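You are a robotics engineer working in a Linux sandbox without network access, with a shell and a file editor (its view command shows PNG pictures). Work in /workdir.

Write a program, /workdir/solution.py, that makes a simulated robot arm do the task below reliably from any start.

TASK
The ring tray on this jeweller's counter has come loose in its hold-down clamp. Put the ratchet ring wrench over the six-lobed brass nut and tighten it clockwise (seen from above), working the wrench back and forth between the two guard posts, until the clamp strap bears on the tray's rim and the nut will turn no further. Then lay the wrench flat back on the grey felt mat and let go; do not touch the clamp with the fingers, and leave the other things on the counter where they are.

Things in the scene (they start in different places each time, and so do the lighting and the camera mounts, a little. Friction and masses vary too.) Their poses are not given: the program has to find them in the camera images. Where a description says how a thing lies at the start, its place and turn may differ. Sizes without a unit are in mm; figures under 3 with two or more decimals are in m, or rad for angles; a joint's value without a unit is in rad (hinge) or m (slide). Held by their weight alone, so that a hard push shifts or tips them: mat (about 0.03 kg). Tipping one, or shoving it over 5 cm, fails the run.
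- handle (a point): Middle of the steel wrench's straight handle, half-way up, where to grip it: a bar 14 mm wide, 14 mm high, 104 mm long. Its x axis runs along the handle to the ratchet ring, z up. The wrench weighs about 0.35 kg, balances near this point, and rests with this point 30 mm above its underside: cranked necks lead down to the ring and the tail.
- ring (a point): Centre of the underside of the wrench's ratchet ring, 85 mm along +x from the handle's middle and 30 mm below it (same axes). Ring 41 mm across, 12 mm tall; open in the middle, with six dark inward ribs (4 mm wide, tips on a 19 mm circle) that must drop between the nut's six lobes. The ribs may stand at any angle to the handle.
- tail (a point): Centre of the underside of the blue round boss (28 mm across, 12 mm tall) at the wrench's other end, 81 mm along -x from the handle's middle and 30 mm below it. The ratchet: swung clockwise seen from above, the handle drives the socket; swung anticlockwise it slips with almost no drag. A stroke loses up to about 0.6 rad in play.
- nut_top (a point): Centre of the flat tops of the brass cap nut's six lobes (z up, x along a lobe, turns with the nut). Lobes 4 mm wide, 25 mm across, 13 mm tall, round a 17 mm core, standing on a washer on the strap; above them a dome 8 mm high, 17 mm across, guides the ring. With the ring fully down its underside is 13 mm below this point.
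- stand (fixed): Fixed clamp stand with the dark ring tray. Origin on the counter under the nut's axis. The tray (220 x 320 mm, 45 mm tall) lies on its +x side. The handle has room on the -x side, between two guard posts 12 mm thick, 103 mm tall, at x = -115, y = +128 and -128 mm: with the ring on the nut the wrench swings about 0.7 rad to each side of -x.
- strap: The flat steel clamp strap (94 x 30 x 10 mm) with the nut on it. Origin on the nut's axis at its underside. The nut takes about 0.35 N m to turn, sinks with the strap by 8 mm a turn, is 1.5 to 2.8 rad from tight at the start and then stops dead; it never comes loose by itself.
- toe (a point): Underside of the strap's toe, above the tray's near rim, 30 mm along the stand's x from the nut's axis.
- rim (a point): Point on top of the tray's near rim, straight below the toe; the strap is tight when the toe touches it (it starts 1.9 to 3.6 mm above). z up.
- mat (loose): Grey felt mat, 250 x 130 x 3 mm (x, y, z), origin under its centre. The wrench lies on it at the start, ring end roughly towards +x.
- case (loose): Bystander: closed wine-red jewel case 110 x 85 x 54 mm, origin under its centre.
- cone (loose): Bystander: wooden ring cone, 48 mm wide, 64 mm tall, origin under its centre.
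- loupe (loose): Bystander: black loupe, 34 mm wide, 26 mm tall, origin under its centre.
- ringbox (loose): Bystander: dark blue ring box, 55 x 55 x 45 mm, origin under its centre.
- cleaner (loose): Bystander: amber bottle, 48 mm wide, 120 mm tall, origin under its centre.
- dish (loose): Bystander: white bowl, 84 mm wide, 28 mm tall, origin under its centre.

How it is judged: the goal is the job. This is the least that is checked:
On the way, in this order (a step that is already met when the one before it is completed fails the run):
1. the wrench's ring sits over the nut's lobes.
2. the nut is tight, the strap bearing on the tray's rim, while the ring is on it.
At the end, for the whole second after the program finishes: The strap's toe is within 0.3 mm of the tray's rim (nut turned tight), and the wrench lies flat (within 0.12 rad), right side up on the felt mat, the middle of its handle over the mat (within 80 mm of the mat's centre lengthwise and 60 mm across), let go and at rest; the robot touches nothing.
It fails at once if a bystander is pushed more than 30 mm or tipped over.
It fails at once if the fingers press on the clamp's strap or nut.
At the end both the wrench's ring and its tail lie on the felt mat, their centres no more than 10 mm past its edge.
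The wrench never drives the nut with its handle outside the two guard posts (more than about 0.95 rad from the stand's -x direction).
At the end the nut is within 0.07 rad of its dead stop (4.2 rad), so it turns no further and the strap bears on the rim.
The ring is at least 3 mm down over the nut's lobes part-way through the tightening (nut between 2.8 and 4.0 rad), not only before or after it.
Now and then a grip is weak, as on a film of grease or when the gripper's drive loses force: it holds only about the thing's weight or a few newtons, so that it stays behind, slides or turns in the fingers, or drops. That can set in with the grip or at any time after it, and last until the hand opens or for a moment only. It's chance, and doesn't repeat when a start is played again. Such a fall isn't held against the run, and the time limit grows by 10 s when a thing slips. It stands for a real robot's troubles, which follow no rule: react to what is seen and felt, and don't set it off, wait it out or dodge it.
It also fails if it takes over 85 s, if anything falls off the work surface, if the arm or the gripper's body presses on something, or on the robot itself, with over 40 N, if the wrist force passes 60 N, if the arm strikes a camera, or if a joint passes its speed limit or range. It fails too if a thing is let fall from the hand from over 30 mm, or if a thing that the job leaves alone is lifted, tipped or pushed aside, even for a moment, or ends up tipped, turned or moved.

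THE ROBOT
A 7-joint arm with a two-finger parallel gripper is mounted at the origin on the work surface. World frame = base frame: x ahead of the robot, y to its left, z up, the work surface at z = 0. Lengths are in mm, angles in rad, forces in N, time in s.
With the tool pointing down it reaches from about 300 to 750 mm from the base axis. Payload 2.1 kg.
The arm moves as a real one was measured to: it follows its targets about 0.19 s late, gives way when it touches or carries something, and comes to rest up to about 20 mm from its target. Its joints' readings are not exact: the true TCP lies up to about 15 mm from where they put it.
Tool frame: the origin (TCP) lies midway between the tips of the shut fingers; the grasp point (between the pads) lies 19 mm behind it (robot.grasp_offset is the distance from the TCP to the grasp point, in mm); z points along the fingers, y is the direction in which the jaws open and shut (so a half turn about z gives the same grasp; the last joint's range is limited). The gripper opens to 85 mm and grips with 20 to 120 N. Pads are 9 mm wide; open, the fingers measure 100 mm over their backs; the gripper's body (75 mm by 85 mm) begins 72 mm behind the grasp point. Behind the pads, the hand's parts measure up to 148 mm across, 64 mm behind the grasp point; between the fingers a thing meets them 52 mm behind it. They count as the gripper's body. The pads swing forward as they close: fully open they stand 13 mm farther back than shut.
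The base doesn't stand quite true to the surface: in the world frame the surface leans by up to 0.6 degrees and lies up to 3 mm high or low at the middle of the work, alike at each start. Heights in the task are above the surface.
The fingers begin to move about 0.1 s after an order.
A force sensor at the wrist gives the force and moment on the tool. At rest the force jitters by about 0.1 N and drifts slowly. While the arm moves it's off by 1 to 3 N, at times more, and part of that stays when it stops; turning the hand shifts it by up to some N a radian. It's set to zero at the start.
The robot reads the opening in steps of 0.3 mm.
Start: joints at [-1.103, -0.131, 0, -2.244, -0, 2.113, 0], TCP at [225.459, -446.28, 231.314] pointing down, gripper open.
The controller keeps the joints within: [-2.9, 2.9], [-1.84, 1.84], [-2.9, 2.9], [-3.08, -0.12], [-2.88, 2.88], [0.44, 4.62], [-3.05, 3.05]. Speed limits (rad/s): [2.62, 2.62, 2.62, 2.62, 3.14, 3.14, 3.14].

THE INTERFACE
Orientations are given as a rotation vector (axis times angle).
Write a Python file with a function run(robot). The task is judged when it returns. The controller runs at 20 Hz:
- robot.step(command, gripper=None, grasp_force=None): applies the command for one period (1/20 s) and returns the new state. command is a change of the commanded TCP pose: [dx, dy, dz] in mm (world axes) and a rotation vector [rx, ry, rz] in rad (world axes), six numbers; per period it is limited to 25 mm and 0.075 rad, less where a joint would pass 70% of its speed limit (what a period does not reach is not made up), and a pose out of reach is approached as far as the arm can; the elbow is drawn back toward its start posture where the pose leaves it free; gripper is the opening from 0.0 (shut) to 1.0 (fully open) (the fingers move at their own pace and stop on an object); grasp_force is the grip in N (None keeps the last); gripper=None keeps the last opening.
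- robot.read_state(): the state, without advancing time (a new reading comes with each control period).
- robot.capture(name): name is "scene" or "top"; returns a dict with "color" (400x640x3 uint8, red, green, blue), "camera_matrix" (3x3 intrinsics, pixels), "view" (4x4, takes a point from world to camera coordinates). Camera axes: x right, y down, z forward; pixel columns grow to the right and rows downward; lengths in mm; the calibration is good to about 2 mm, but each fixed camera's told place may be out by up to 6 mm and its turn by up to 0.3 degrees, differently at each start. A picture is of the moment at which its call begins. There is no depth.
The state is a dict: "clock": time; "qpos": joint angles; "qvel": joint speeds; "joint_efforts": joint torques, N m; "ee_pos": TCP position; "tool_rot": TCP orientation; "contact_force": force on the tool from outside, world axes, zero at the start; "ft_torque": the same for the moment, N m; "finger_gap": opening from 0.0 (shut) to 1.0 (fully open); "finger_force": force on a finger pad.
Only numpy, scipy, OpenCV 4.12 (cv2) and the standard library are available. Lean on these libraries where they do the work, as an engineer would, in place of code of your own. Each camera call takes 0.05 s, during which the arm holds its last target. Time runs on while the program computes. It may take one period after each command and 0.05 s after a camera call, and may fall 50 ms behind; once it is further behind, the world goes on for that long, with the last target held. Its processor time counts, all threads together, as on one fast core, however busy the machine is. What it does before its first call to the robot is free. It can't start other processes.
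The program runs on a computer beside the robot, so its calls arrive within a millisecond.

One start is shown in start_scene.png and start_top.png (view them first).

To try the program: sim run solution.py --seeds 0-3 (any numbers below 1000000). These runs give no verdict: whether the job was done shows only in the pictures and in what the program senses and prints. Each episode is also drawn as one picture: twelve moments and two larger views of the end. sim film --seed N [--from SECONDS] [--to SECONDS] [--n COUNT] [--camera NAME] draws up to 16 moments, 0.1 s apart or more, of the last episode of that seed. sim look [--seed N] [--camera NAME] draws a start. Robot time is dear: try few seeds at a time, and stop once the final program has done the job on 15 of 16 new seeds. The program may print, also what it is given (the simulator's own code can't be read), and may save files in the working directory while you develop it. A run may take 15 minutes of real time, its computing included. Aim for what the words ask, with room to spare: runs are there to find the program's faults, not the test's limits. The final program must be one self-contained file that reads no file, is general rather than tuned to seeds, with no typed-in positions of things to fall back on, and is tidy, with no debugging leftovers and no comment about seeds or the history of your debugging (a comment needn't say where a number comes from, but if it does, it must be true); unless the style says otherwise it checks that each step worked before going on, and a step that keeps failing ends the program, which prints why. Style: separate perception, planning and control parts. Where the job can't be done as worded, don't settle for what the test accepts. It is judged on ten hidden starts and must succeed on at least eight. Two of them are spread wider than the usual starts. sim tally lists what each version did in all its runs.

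```bash
cd /workdir; ls -la; sim --help; nproc; python3 -c "import sys; print(sys.version)"
```

View /workdir/start_scene.png

View /workdir/start_top.png

```text
total 716
drwxr-xr-x  3 agent agent   4096 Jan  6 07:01 .
drwxr-xr-x 23 root  root    4096 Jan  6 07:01 ..
drwxr-xr-x  2 agent agent   4096 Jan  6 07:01 pics
-rw-r--r--  1 agent agent 353147 Jan  1  1970 start_scene.png
-rw-r--r--  1 agent agent 361987 Jan  1  1970 start_top.png
usage: sim [-h] {run,look,film,tally} ...

positional arguments:
  {run,look,film,tally}

options:
  -h, --help            show this help message and exit
4
3.13.15 (main, Aug  5 2026, 12:25:43) [GCC 15.3.0]
```

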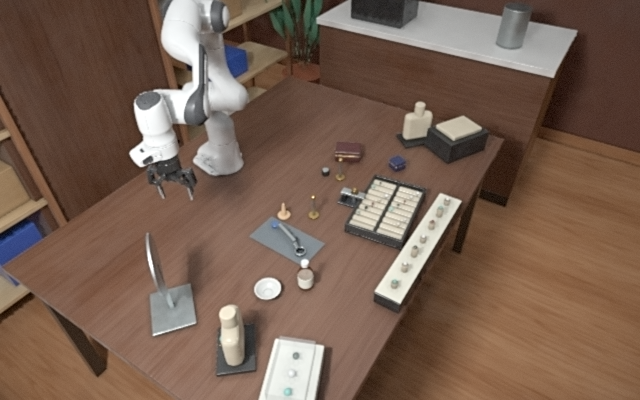

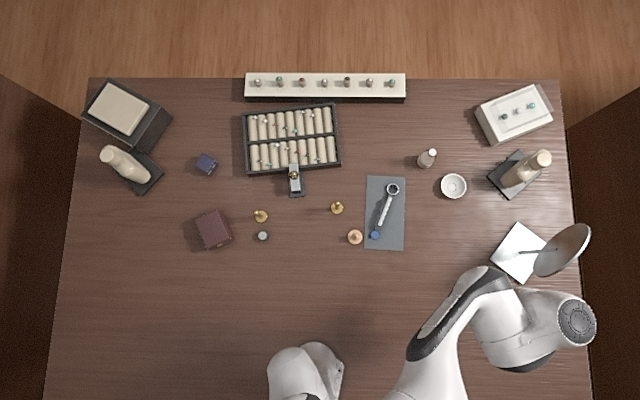

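```bash
cd /workdir; for c in run look film tally; do sim $c --help; done; ls pics; python3 -c "import scipy,numpy,cv2;print(scipy.__version__,numpy.__version__,cv2.__version__)"; python3 -c "import matplotlib" ; pip list 2>/dev/null
```

```bash
cd /workdir; python3 -c "
import cv2
a=cv2.imread('start_top.png');b=cv2.imread('start_scene.png');print(a.shape,b.shape)
cv2.imwrite('/tmp/a.png',cv2.resize(a[90:270,220:460],None,fx=6,fy=6,interpolation=cv2.INTER_CUBIC))
cv2.imwrite('/tmp/b.png',cv2.resize(b[130:310,220:460],None,fx=6,fy=6,interpolation=cv2.INTER_CUBIC))"
```

View /tmp/a.png

View /tmp/b.png

```text
usage: sim run [-h] [--seeds SEEDS] [--film] program

positional arguments:
  program

options:
  -h, --help     show this help message and exit
  --seeds SEEDS
  --film
usage: sim look [-h] [--seed SEED] [--camera CAMERA]

options:
  -h, --help       show this help message and exit
  --seed SEED
  --camera CAMERA
usage: sim film [-h] [--seed SEED] [--from START] [--to STOP] [--n N]
                [--camera CAMERA]

options:
  -h, --help       show this help message and exit
  --seed SEED
  --from START
  --to STOP
  --n N
  --camera CAMERA
usage: sim tally [-h] [program]

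positional arguments:
  program

options:
  -h, --help  show this help message and exit
1.16.1 2.3.5 4.12.0
Traceback (most recent call last):
  File "<string>", line 1, in <module>
    import matplotlib
ModuleNotFoundError: No module named 'matplotlib'
```

```text
(400, 640, 3) (400, 640, 3)
```

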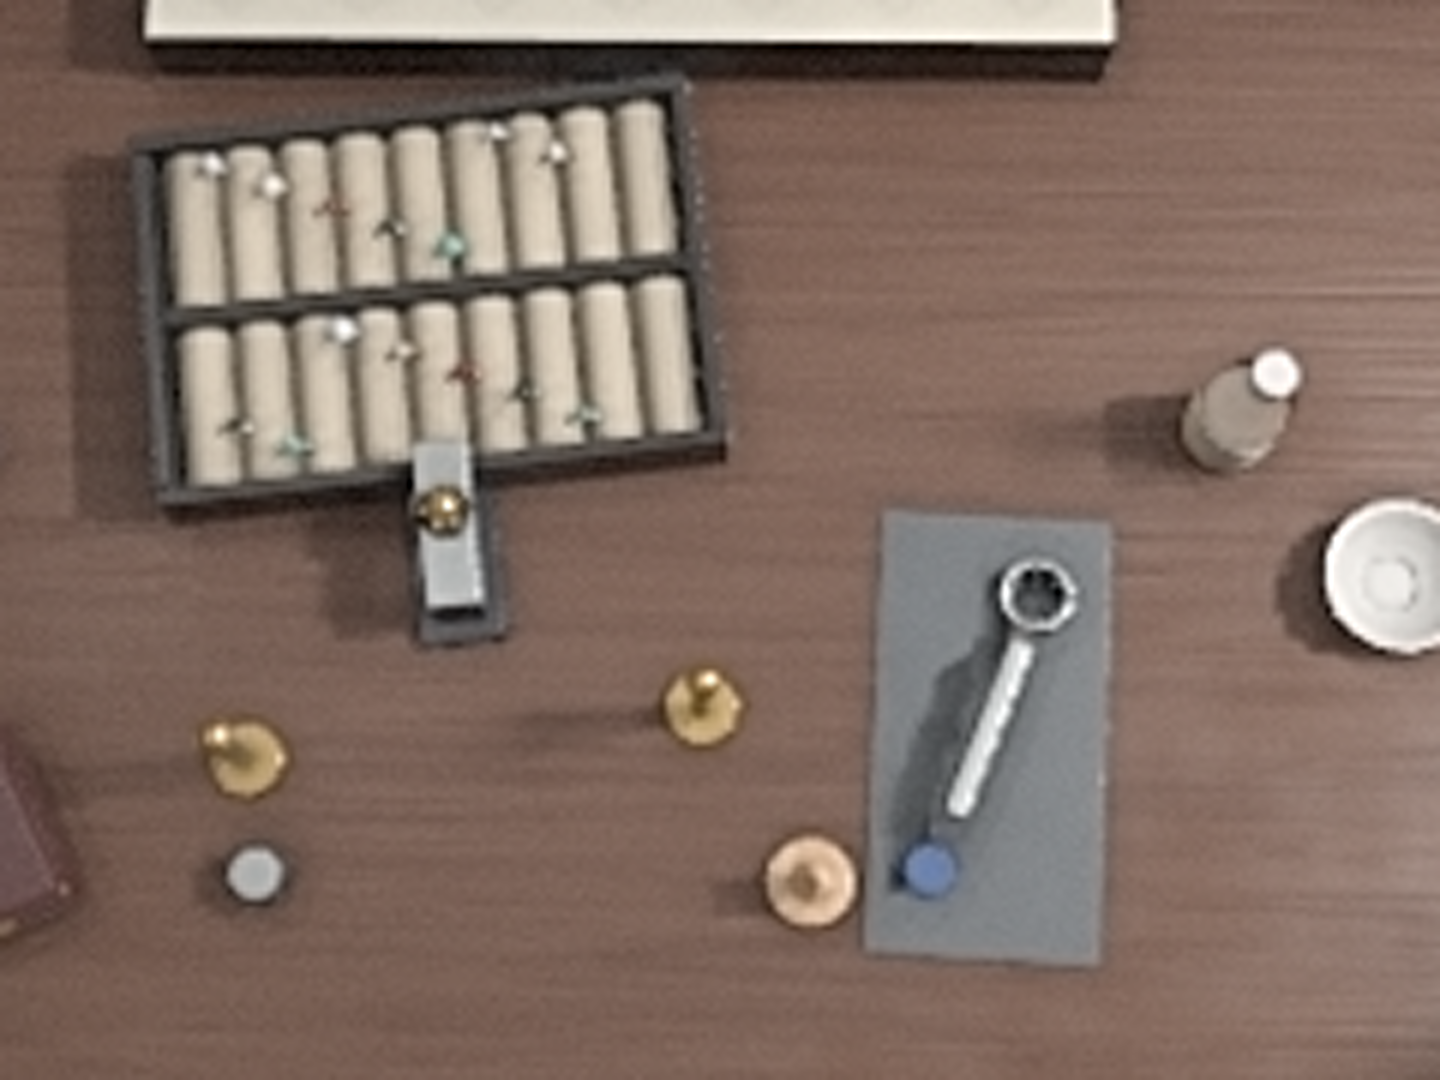

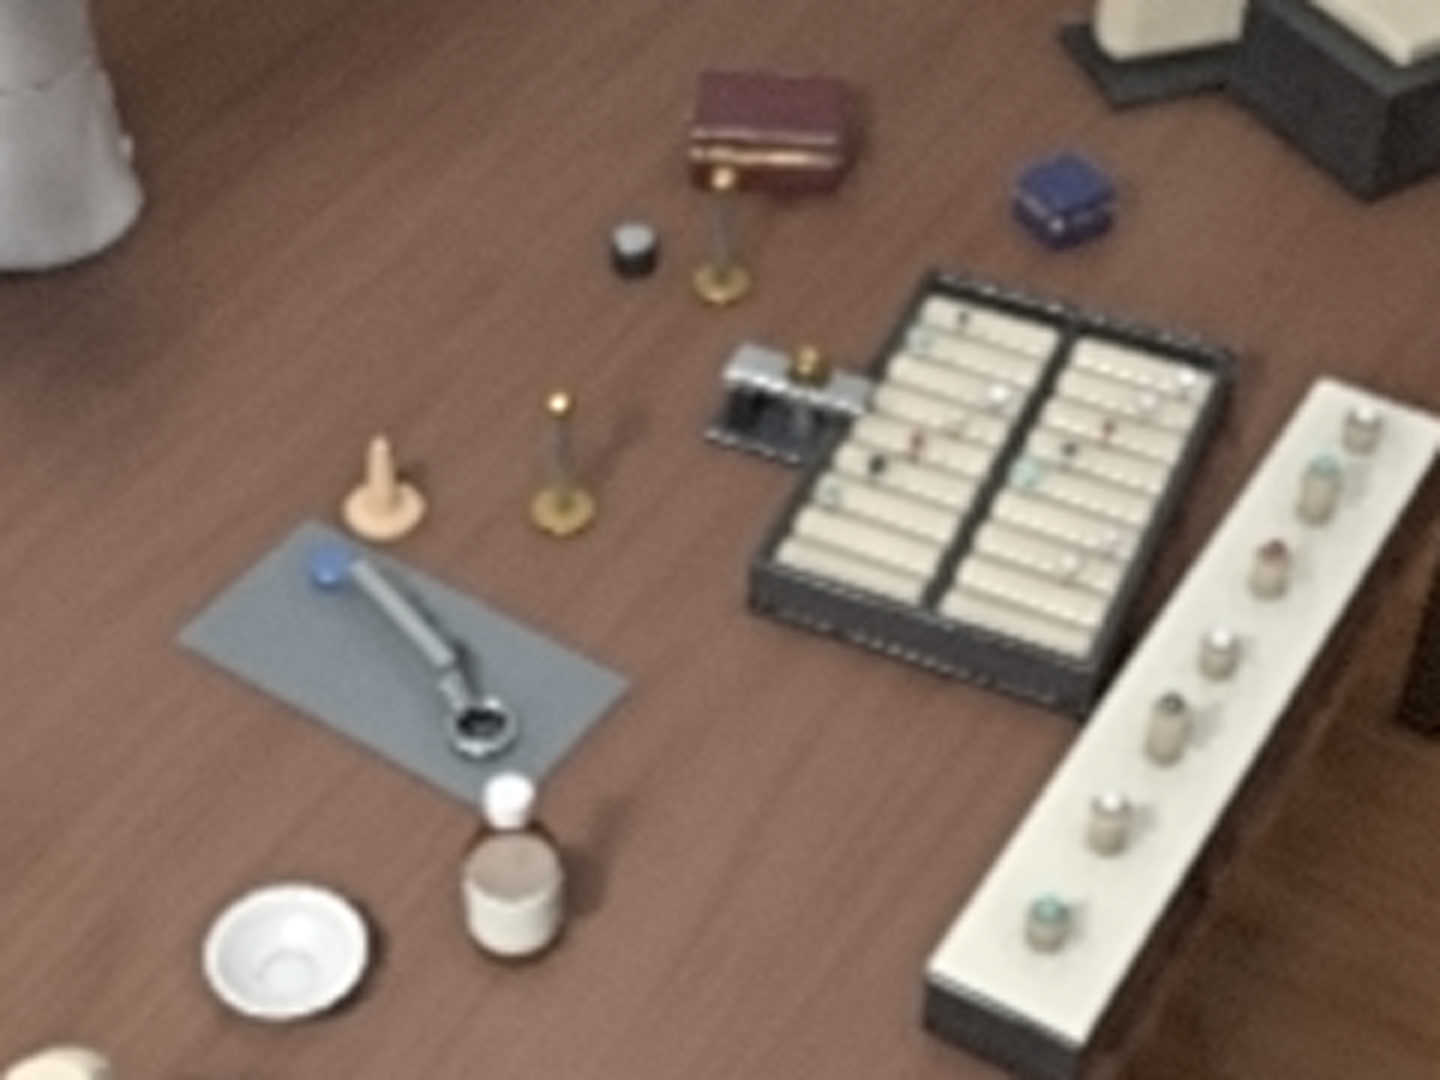

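```bash
cd /workdir; mkdir -p data dev; cat > dev/grab.py <<'E'
import numpy as np, pickle, os, time
def run(robot):
    d={'state':robot.read_state()}
    for n in ('top','scene'):
        d[n]=[robot.capture(n) for _ in range(3)]
    print([a for a in dir(robot) if not a.startswith('_')], robot.grasp_offset)
    print(d['state'])
    np.set_printoptions(precision=3,suppress=True)
    for n in ('top','scene'):
        c=d[n][0]; print(n,c['camera_matrix'][0],np.linalg.inv(c['view'])[:3,3])
    pickle.dump(d,open('data/start_%d.pkl'%int(time.time()*1000),'wb'))
E
time sim run dev/grab.py --seeds 0-1; ls data pics; sim look --seed 2; sim look --seed 2 --camera foo
```

```text
seed 0: ran (1.6 s)
  peaks (forces smoothed over 0.04 s; joint_speed as a share of its limit): {'wrist_N': 0.04, 'joint_speed': 0.0}
  printed:
    ['MotionError', 'capture', 'grasp_offset', 'read_state', 'step'] 18.700000000000003
    {'clock': 0.0, 'qpos': array([-1.10300176e+00, -1.27977093e-01,  3.02629873e-06, -2.24317828e+00,
           -5.47266564e-08,  2.11275135e+00,  3.05371971e-06]), 'qvel': array([-0.00132964, -0.00025162, -0.00150612,  0.00047062,  0.00075449,
            0.00237245, -0.00066881]), 'joint_efforts': array([ 4.68229013e-02, -2.67452701e+01, -4.30925590e-02,  2.33248405e+01,
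            6.82292872e-01,  2.44293690e+00, -1.43245469e-02]), 'ee_pos': array([ 225.45095517, -446.26244514,  230.0007667 ]), 'tool_rot': array([-2.67472274,  1.64541505,  0.00327667]), 'contact_force': array([0., 0., 0.]), 'ft_torque': array([-0.00179746, -0.00116266, -0.00270366]), 'finger_force': 0.0, 'finger_gap': 1.0002927400468384}
    top [364.691   0.    323.764] [ 329.478  -56.648 1200.603]
    scene [450.466   0.    323.109] [ 1179.468 -1119.912  1211.504]
seed 1: ran (1.6 s)
  peaks (forces smoothed over 0.04 s; joint_speed as a share of its limit): {'wrist_N': 0.04, 'joint_speed': 0.0}
  printed:
    ['MotionError', 'capture', 'grasp_offset', 'read_state', 'step'] 18.700000000000003
    {'clock': 0.0, 'qpos': array([-1.10299985e+00, -1.27975345e-01,  3.66538318e-07, -2.24318017e+00,
            4.84034017e-07,  2.11275640e+00, -7.16001155e-07]), 'qvel': array([-0.00113835,  0.00023421,  0.00098975,  0.00160234,  0.00091871,
            0.00137945, -0.00029402]), 'joint_efforts': array([ 4.94988544e-02, -2.67253585e+01, -3.35203113e-02,  2.33485430e+01,
            7.00029902e-01,  2.45058436e+00, -1.46363095e-02]), 'ee_pos': array([ 225.45099404, -446.26300361,  229.99946266]), 'tool_rot': array([-2.67472505,  1.64541138,  0.00327414]), 'contact_force': array([0., 0., 0.]), 'ft_torque': array([ 0.002668  , -0.00610427,  0.00180601]), 'finger_force': 0.0, 'finger_gap': 1.0002927400468384}
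    top [364.691   0.    323.764] [ 312.074  -46.153 1221.785]
    scene [450.466   0.    323.109] [ 1182.076 -1141.183  1173.038]
2 run
data:
start_1799218920867.pkl
start_1799218920955.pkl

pics:
picture: /workdir/pics/look_1.png

real	0m3.742s
user	0m0.017s
sys	0m0.008s
refused: cameras: scene, top
```

```bash
cd /workdir; sed -i '/print/d' dev/grab.py; sed -i 's/        c=d\[n\]\[0\].*//' dev/grab.py; cat > dev/grab.py <<'E'
import pickle, time
def run(robot):
    d={'state':robot.read_state()}
    for n in ('top','scene'):
        d[n]=[robot.capture(n) for _ in range(3)]
    pickle.dump(d,open('data/start_%d.pkl'%int(time.time()*1e6),'wb'))
E
sim run dev/grab.py --seeds 2-15 | tail -3; python3 -c "
import pickle,glob,cv2,numpy as np
T=[];S=[]
for f in sorted(glob.glob('data/start_*.pkl')):
    d=pickle.load(open(f,'rb')); T.append(d['top'][0]['color'][60:300,120:520,::-1]); S.append(d['scene'][0]['color'][100:340,140:540,::-1])
for n,L in (('t',T),('s',S)):
    cv2.imwrite('/tmp/%s.png'%n,np.vstack([np.hstack(L[i:i+4]) for i in range(0,16,4)]))
"
```

View /tmp/t.png

View /tmp/s.png

```text
seed 15: ran (1.6 s)
  peaks (forces smoothed over 0.04 s; joint_speed as a share of its limit): {'wrist_N': 0.04, 'joint_speed': 0.0}
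14 run
```

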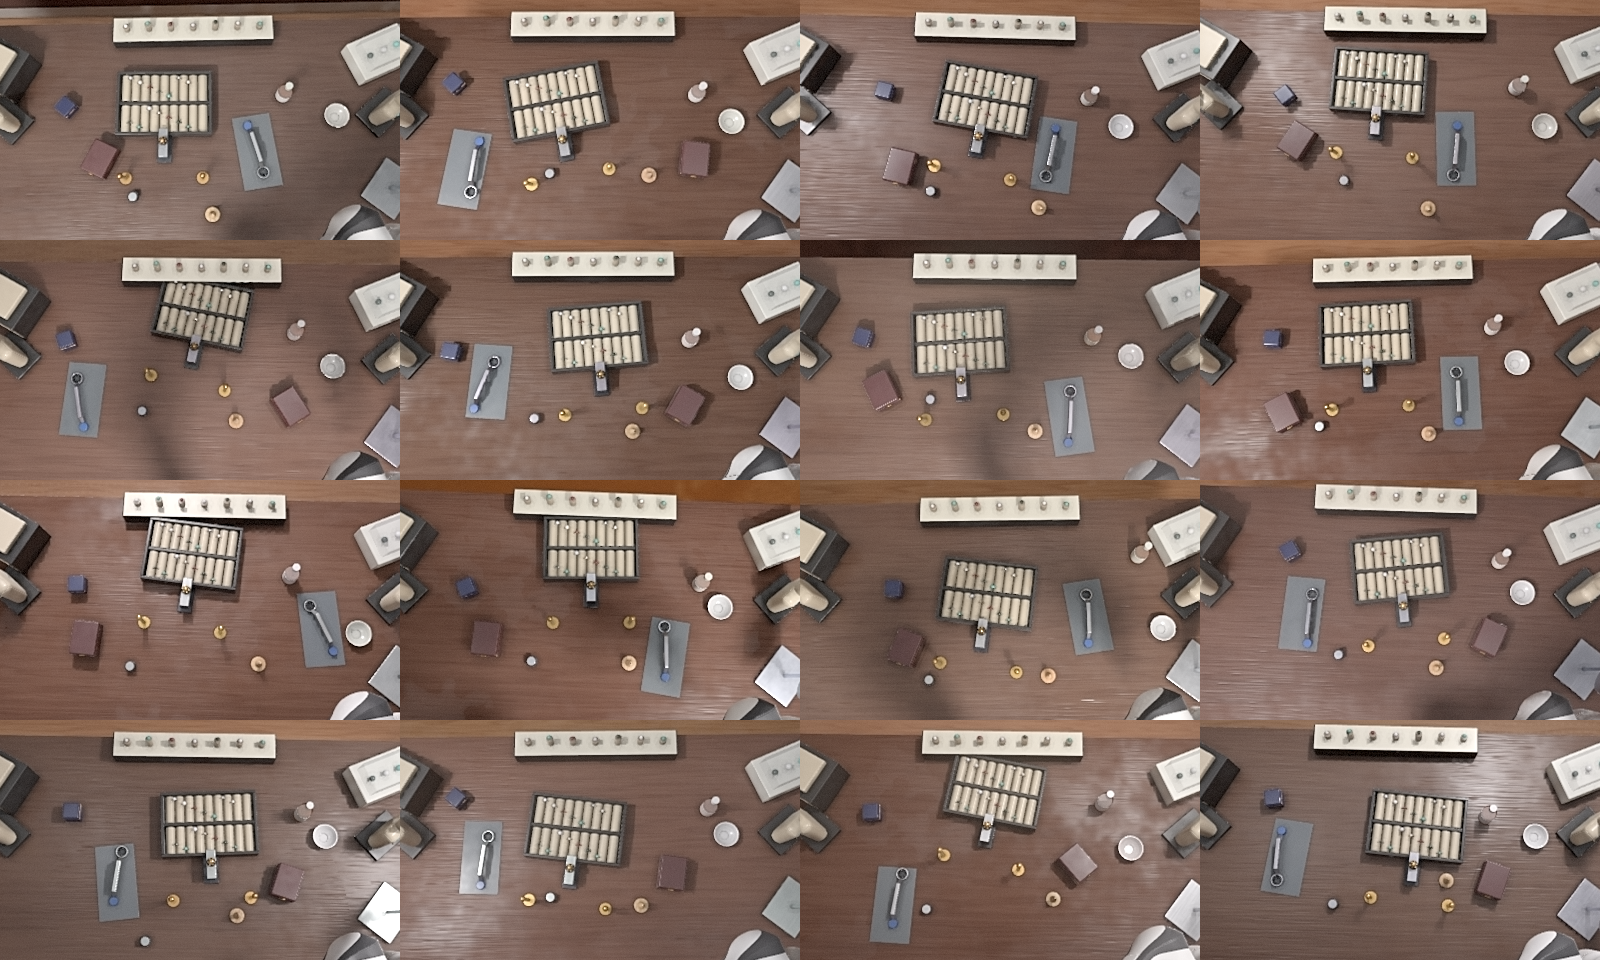

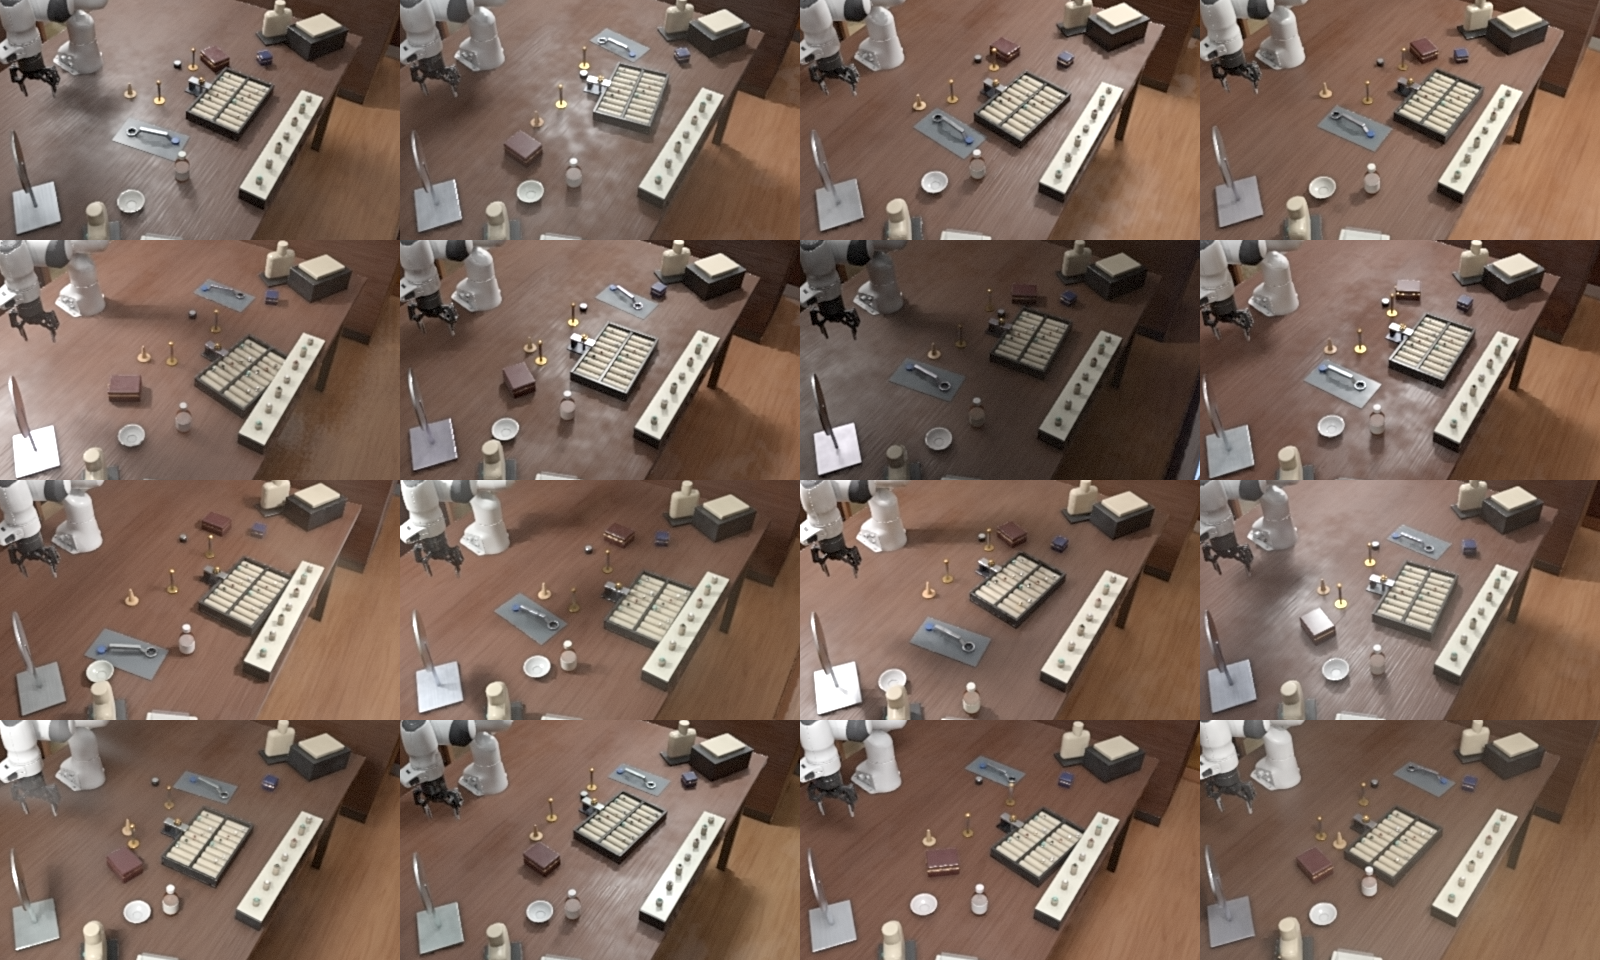

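```bash
cd /workdir; cat > dev/common.py <<'E'
import pickle,glob,cv2,numpy as np
np.set_printoptions(precision=3,suppress=True,linewidth=200)
def starts(): return [pickle.load(open(f,'rb')) for f in sorted(glob.glob('/workdir/data/start_*.pkl'))]
def P(c): return c['camera_matrix']@c['view'][:3]
def proj(c,X):
    X=np.asarray(X,float); h=X@P(c)[:,:3].T+P(c)[:,3]; return h[...,:2]/h[...,2:]
def back(c,uv,z):
    T=np.linalg.inv(c['view']); d=T[:3,:3]@np.linalg.inv(c['camera_matrix'])@np.r_[uv,1]; return T[:3,3]+d*(z-T[2,3])/d[2]
def avg(L): return np.mean([c['color'] for c in L],0).astype(np.float32)
def crop(img,uv,r,s,rx=None):
    rx=rx or r
    M=np.array([[s,0,s*(rx-uv[0])],[0,s,s*(r-uv[1])]],float)
    return cv2.warpAffine(img,M,(2*rx*s,2*r*s),flags=cv2.INTER_CUBIC)
def grid(L,n,path):
    L=[np.clip(a,0,255).astype(np.uint8) for a in L]
    while len(L)%n: L.append(L[0]*0)
    cv2.imwrite(path,np.vstack([np.hstack(L[i:i+n]) for i in range(0,len(L),n)])[...,::-1])
E
cat > dev/v1.py <<'E'
from common import *
D=starts(); A=[];B=[]
print(np.std(D[0]['top'][0]['color'].astype(float)-D[0]['top'][1]['color']))
tails=[(250,126),(479,141),(1055,129),(1457,126),(84,427),(473,408),(1068,442),(1459,424),(334,651),(665,677),(1089,643),(1308,641),(114,901),(481,884),(893,924),(1282,831)]
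nuts=[(163,137),(563,136),(979,134),(1376,117),(195,347),(600,371),(961,376),(1368,367),(187,590),(591,584),(982,628),(1404,602),(211,861),(571,865),(988,824),(1414,862)]
for d,t,n in zip(D,tails,nuts):
    t=np.array([t[0]%400+120,t[1]%240+60]);n=np.array([n[0]%400+120,n[1]%240+60])
    T=avg(d['top']);S=avg(d['scene']);ct=d['top'][0];cs=d['scene'][0]
    X=back(ct,t,15);N=back(ct,n,75)
    print(X,N,T[t[1],t[0]],T[n[1],n[0]])
    sg=-1 if X[0]>500 else 1
    M=X+[sg*83,0,0]
    A+= [crop(T,proj(ct,M),40,5,25),crop(S,proj(cs,M),40,5,35)[100:300] ]
    B+= [crop(T,n,16,6),crop(S,proj(cs,N),16,6)]
grid(B,8,'/tmp/b.png'); grid(A[::2],8,'/tmp/a.png'); grid(A[1::2],4,'/tmp/c.png')
E
cd dev; python3 v1.py
```

View /tmp/a.png

View /tmp/b.png

View /tmp/c.png

```text
3.3978888765979876
[ 572.1   -197.934   15.   ] [529.19   89.373  75.   ] [128.333 144.667 179.333] [50.333 35.667 18.667]
[530.478 355.657  15.   ] [534.205  71.915  75.   ] [125.333 151.333 207.667] [116.     97.667  73.667]
[ 575.322 -228.988   15.   ] [541.716  25.987  75.   ] [ 90.667 107.667 150.333] [127.667 101.     71.   ]
[ 560.973 -207.686   15.   ] [573.84   61.231  75.   ] [ 87. 109. 156.] [147.333 123.     89.333]
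[369.201 359.008  15.   ] [629.072  -7.149  75.   ] [107.667 135.667 187.667] [96.333 77.    56.   ]
[433.206 376.321  15.   ] [539.323 -40.503  75.   ] [153.333 172.    219.   ] [117.  99.  77.]
[ 332.276 -268.319   15.   ] [534.881  77.947  75.   ] [124.667 140.333 181.667] [82.667 66.333 51.667]
[ 386.505 -226.624   15.   ] [574.005  65.995  75.   ] [106.333 120.333 151.333] [106.     91.     70.333]
[ 435.293 -456.871   15.   ] [611.725  24.603  75.   ] [101.333 120.    165.   ] [97.    75.667 43.667]
[ 344.696 -268.359   15.   ] [634.688 -18.766  75.   ] [111.667 131.    172.333] [208.667 185.333 152.   ]
[ 444.656 -316.821   15.   ] [489.475  35.95   75.   ] [115.667 139.333 189.667] [122.667 103.667  77.667]
[427.446 257.884  15.   ] [556.662 -58.689  75.   ] [125.    144.667 193.   ] [127.    109.667  91.667]
[390.086 239.624  15.   ] [514.486 -74.988  75.   ] [ 94.    112.333 150.667] [218.333 191.333 155.667]
[448.163 368.303  15.   ] [500.698  62.184  75.   ] [182.    188.333 213.333] [160.667 147.667 127.667]
[296.906 330.375  15.   ] [623.133  23.301  75.   ] [ 94.333 110.    148.333] [236.    210.    177.333]
[595.056 360.023  15.   ] [492.642 -83.684  75.   ] [112.667 130.667 173.333] [191.333 170.667 145.333]
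```

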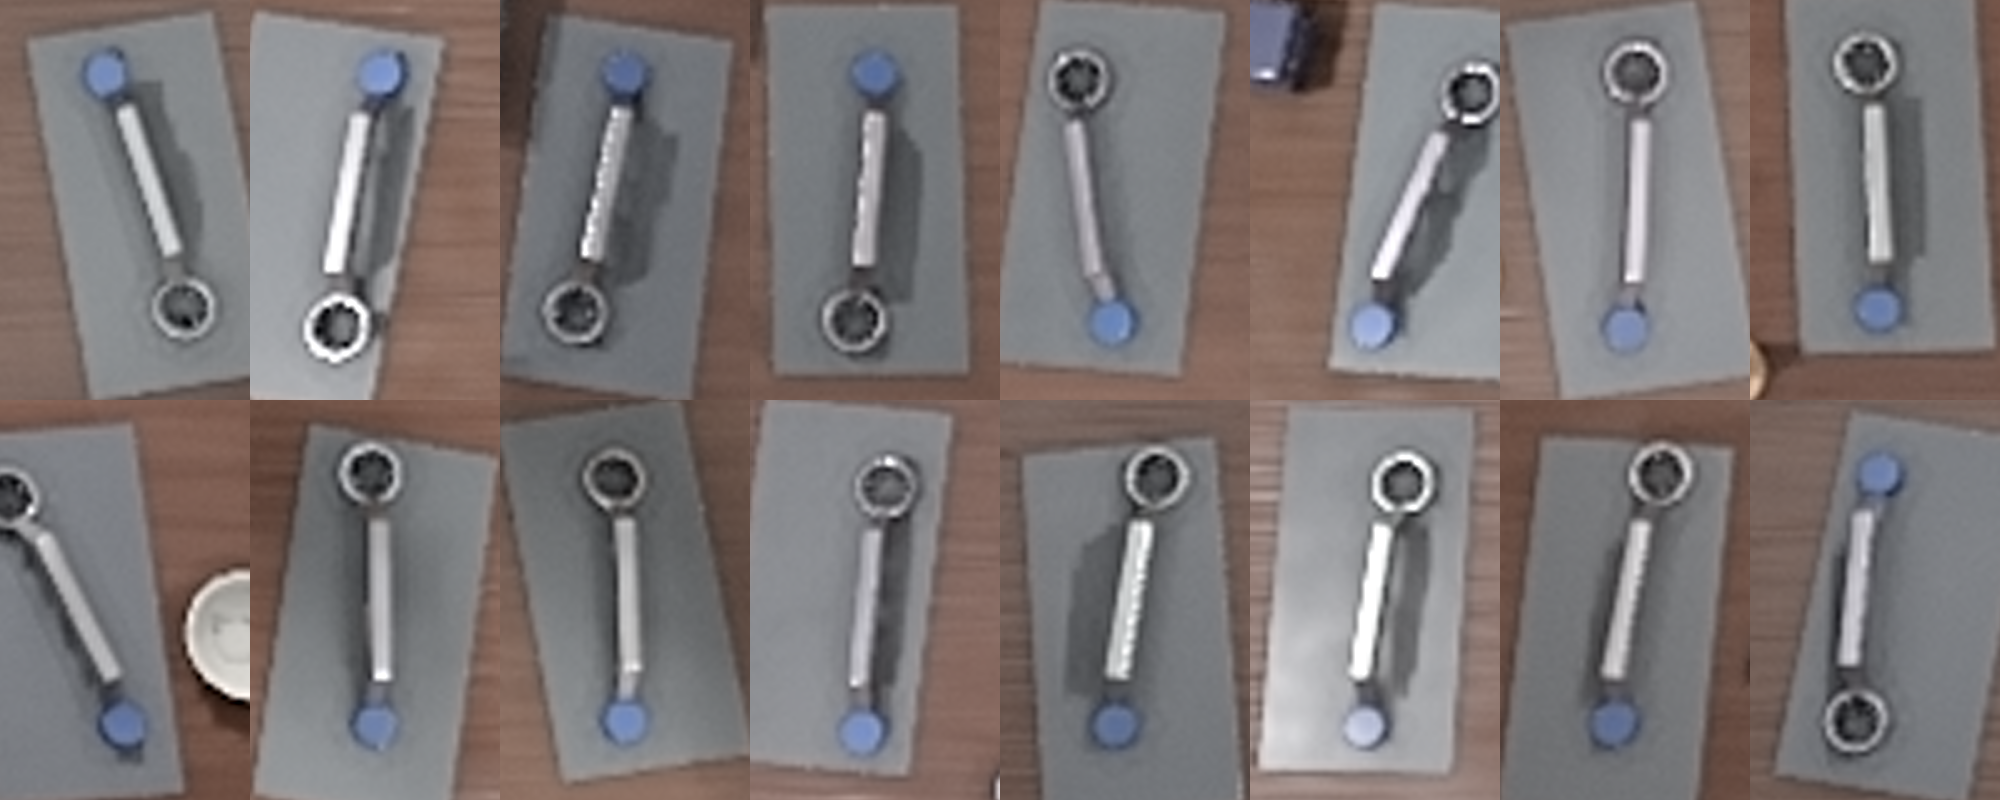

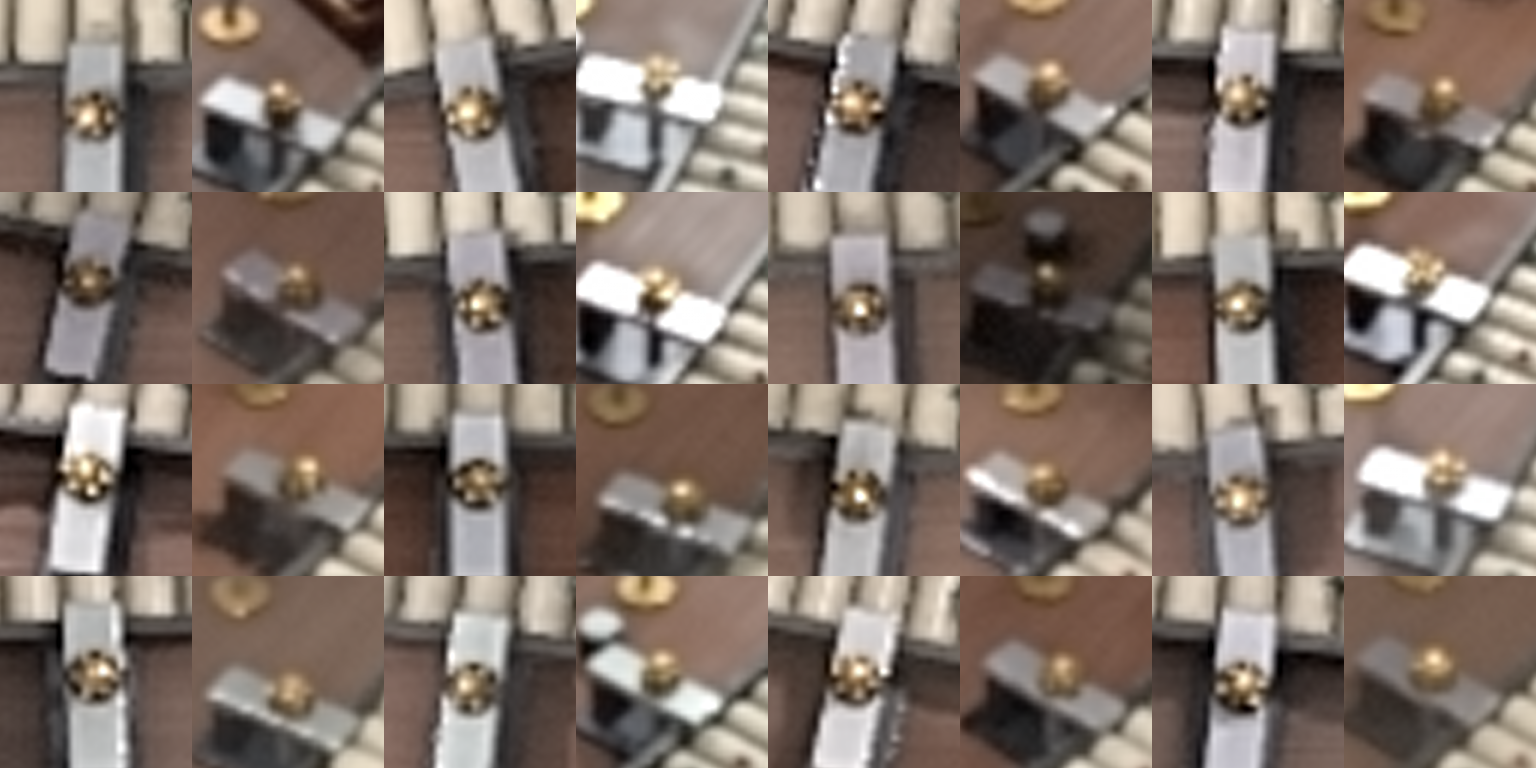

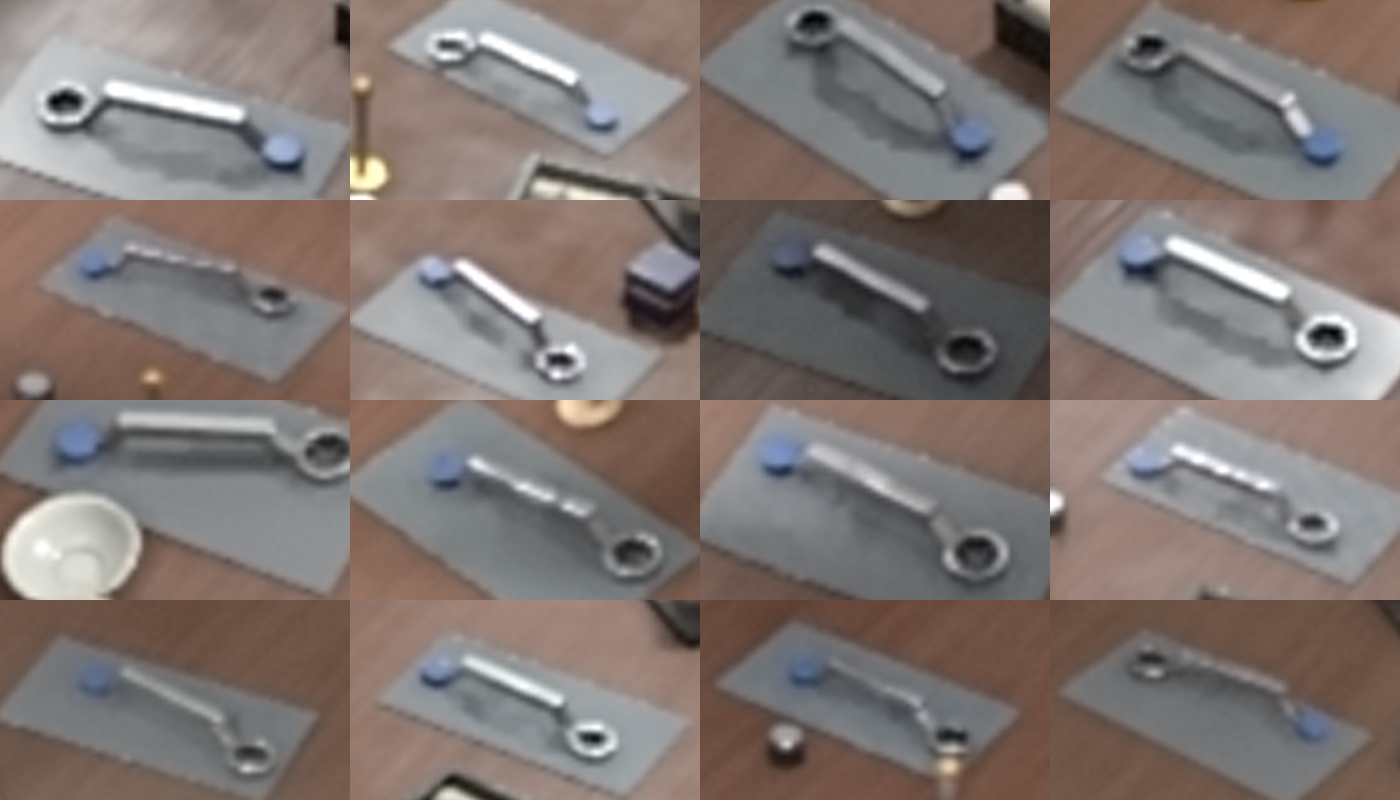

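```bash
cd /workdir; cat > dev/exp1.py <<'E'
import numpy as np, pickle
from scipy.spatial.transform import Rotation as Rot
def down(yaw): return Rot.from_euler('z',yaw)*Rot.from_euler('x',np.pi)
def run(robot):
    s=robot.read_state(); log=[]; pics=[]
    C={'p':s['ee_pos'].copy(),'R':Rot.from_rotvec(s['tool_rot']),'s':s}
    def step(p,R,g=None,f=None):
        d=np.r_[p-C['p'],(R*C['R'].inv()).as_rotvec()]
        C['p']=np.array(p,float);C['R']=R
        C['s']=robot.step(d,g,f); log.append(dict(C['s'],cp=C['p'],cr=R.as_rotvec()))
    def move(p,R,T,hold=1.0,g=None,f=None):
        p0=C['p'];R0=C['R'];rv=(R*R0.inv()).as_rotvec();n=int(T*20)
        for i in range(1,n+1):
            u=i/n;u=u*u*(3-2*u); step(p0+u*(np.array(p)-p0),Rot.from_rotvec(u*rv)*R0,g,f)
        for i in range(int(hold*20)): step(C['p'],C['R'],g,f)
        s=C['s'];print('t',round(s['clock'],2),'err',(s['ee_pos']-C['p']).round(1),(Rot.from_rotvec(s['tool_rot'])*C['R'].inv()).as_rotvec().round(3),'F',s['contact_force'].round(2),s['ft_torque'].round(3),round(s['finger_gap'],3),round(s['finger_force'],1))
    def fix(p,R,n=3):
        for i in range(n):
            s=C['s']; move(C['p']+(np.array(p)-s['ee_pos']),R*Rot.from_rotvec(s['tool_rot']).inv()*C['R'],0.2,0.6)
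            print('   goal err',(C['s']['ee_pos']-p).round(1))
    def snap(): pics.append(dict(state=C['s'],top=[robot.capture('top')],scene=[robot.capture('scene')]))
    snap()
    yaw=0.05; H=np.array([468,-222.5,0])
    move(H+[0,0,150],down(yaw),2,g=0.7); fix(H+[0,0,150],down(yaw),2); snap()
    move(C['p']-[0,0,100],C['R'],1); fix(H+[0,0,50],down(yaw),1);snap()
    move(C['p']-[0,0,28],C['R'],1); snap()
    move(C['p'],C['R'],0.1,1.5,g=0,f=100); snap()
    move(C['p']+[0,0,130],C['R'],1.5); snap()
    move([480,66,160],down(0),2); snap()
    move([480,66,160],down(1.2),2); snap()
    move([480,66,160],down(-1.2),3); snap()
    move([480,66,160],down(0),2); snap()
    move([480,66,125],down(0),1); snap()
    move([480,66,160],Rot.from_euler('y',-0.5)*down(0),1); snap()
    move([480,66,160],down(0),1)
    for d in ([2,0,0],[2,0,0],[2,0,0],[-2,0,0],[-2,0,0],[-2,0,0],[0,2,0],[0,2,0],[0,2,0],[0,0,2],[0,0,2],[0,0,2]):
        a=C['s']['ee_pos'];move(C['p']+d,C['R'],0.1,0.5);print('   moved',d,(C['s']['ee_pos']-a).round(2))
    pickle.dump((log,pics),open('data/exp1.pkl','wb'))
E
sim run dev/exp1.py --seeds 7
```

```text
seed 7: ran (42.2 s)
  peaks (forces smoothed over 0.04 s; joint_speed as a share of its limit): {'wrist_N': 0.95, 'joint_speed': 0.38}
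  printed:
    t 3.1 err [-6.8  5.3 -1.1] [ 0.013  0.009 -0.019] F [-0.44  0.38 -0.1 ] [0.002 0.051 0.008] 0.698 0.0
    t 3.9 err [-7.4  5.7 -0.7] [ 0.015  0.009 -0.02 ] F [-0.59  0.12 -0.03] [0.016 0.062 0.005] 0.698 0.0
       goal err [-0.6  0.5  0.4]
    t 4.7 err [-7.5  5.8 -0.5] [ 0.015  0.009 -0.02 ] F [-0.52  0.02 -0.08] [0.008 0.067 0.012] 0.698 0.0
       goal err [-0.   0.1  0.2]
    t 6.8 err [-2.9  2.8 -2.6] [ 0.016  0.012 -0.009] F [-0.39  0.1   0.3 ] [0.02  0.046 0.002] 0.698 0.0
    t 7.6 err [ 1.4 -0.5 -4.8] [0.015 0.016 0.004] F [-0.27  0.41  0.43] [0.029 0.05  0.006] 0.698 0.0
       goal err [ 4.3 -3.3 -2.2]
    t 9.7 err [-2.9  1.1  0.1] [0.011 0.013 0.004] F [-0.09  0.28  0.11] [0.029 0.054 0.006] 0.698 0.0
    t 11.4 err [-3.   0.8  0.1] [0.01  0.014 0.005] F [-0.36  0.5  -0.04] [0.027 0.058 0.001] 0.0 0.0
    t 14.0 err [ 1.9 -3.3 -6.4] [-0.011 -0.01   0.004] F [-0.23  0.07  0.04] [0.049 0.091 0.005] 0.0 0.0
    t 17.1 err [ 3.3 -1.8 -6.2] [-0.002 -0.015  0.02 ] F [-0.2  -0.01 -0.32] [ 0.028  0.07  -0.001] 0.0 0.0
    t 20.2 err [ 1.7  2.  -6. ] [ 0.008 -0.01  -0.018] F [-0.77  0.29 -0.18] [-0.042  0.1    0.015] 0.0 0.0
    t 24.3 err [ 1.6  2.  -6. ] [ 0.006 -0.01   0.017] F [-0.31 -0.18 -0.27] [ 0.006 -0.004 -0.001] 0.0 0.0
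    t 27.4 err [ 1.6  2.4 -6. ] [ 0.007 -0.01  -0.019] F [-0.01 -0.   -0.08] [0.014 0.058 0.002] 0.0 0.0
    t 29.5 err [-2.9  1.7  1.1] [ 0.003  0.016 -0.019] F [-0.24  0.44  0.12] [0.035 0.022 0.004] 0.0 0.0
    t 31.6 err [ 0.3  0.7 -5. ] [-0.003  0.023  0.01 ] F [-0.42 -0.1  -0.07] [0.029 0.68  0.002] 0.0 0.0
    t 33.7 err [ 0.4 -3.1 -3.8] [-0.013 -0.022 -0.011] F [-0.24  0.03  0.36] [0.053 0.074 0.003] 0.0 0.0
    t 34.3 err [-0.5 -2.9 -2.6] [-0.013 -0.023 -0.011] F [-0.42  0.26 -0.1 ] [0.043 0.077 0.002] 0.0 0.0
       moved [2, 0, 0] [1.13 0.18 1.27]
    t 34.9 err [-0.9 -2.6 -2.3] [-0.013 -0.024 -0.011] F [-0.38  0.17 -0.3 ] [0.045 0.089 0.01 ] 0.0 0.0
       moved [2, 0, 0] [1.66 0.25 0.23]
    t 35.5 err [-0.9 -2.4 -2.4] [-0.013 -0.024 -0.011] F [-0.54 -0.21  0.05] [0.039 0.088 0.004] 0.0 0.0
       moved [2, 0, 0] [ 1.97  0.29 -0.04]
    t 36.1 err [ 0.8 -2.4 -2.5] [-0.013 -0.022 -0.011] F [-0.36 -0.1   0.15] [ 0.047  0.083 -0.001] 0.0 0.0
       moved [-2, 0, 0] [-0.36 -0.05 -0.15]
    t 36.7 err [ 2.4 -2.4 -2.6] [-0.013 -0.021 -0.011] F [-0.66 -0.06  0.07] [0.036 0.085 0.009] 0.0 0.0
       moved [-2, 0, 0] [-0.37 -0.04 -0.12]
    t 37.3 err [ 4.  -2.5 -2.7] [-0.013 -0.02  -0.011] F [-0.59  0.05 -0.22] [0.05  0.084 0.   ] 0.0 0.0
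       moved [-2, 0, 0] [-0.38 -0.05 -0.12]
    t 37.9 err [ 3.9 -3.9 -2.7] [-0.013 -0.02  -0.01 ] F [-0.4   0.01 -0.2 ] [0.042 0.075 0.001] 0.0 0.0
       moved [0, 2, 0] [-0.08  0.59 -0.  ]
    t 38.5 err [ 3.7 -4.1 -2.8] [-0.012 -0.02  -0.007] F [-0.65  0.16 -0.13] [0.05  0.076 0.005] 0.0 0.0
       moved [0, 2, 0] [-0.25  1.81 -0.  ]
    t 39.1 err [ 3.4 -4.4 -2.8] [-0.012 -0.02  -0.005] F [-0.4   0.37  0.27] [0.052 0.073 0.003] 0.0 0.0
       moved [0, 2, 0] [-0.24  1.71 -0.  ]
    t 39.7 err [ 3.2 -4.4 -4.8] [-0.012 -0.019 -0.005] F [-0.31 -0.09 -0.08] [0.049 0.08  0.014] 0.0 0.0
       moved [0, 0, 2] [-0.2  -0.03 -0.07]
    t 40.3 err [ 2.9 -4.5 -6.9] [-0.012 -0.018 -0.005] F [-0.65 -0.02  0.18] [0.041 0.072 0.009] 0.0 0.0
       moved [0, 0, 2] [-0.38 -0.04 -0.12]
    t 40.9 err [ 3.5 -4.3 -7.5] [-0.012 -0.017 -0.004] F [-0.33  0.15 -0.12] [0.045 0.07  0.002] 0.0 0.0
       moved [0, 0, 2] [0.61 0.14 1.4 ]
seed 7 drawn, picture: /workdir/pics/film_17_7.png
1 run
```

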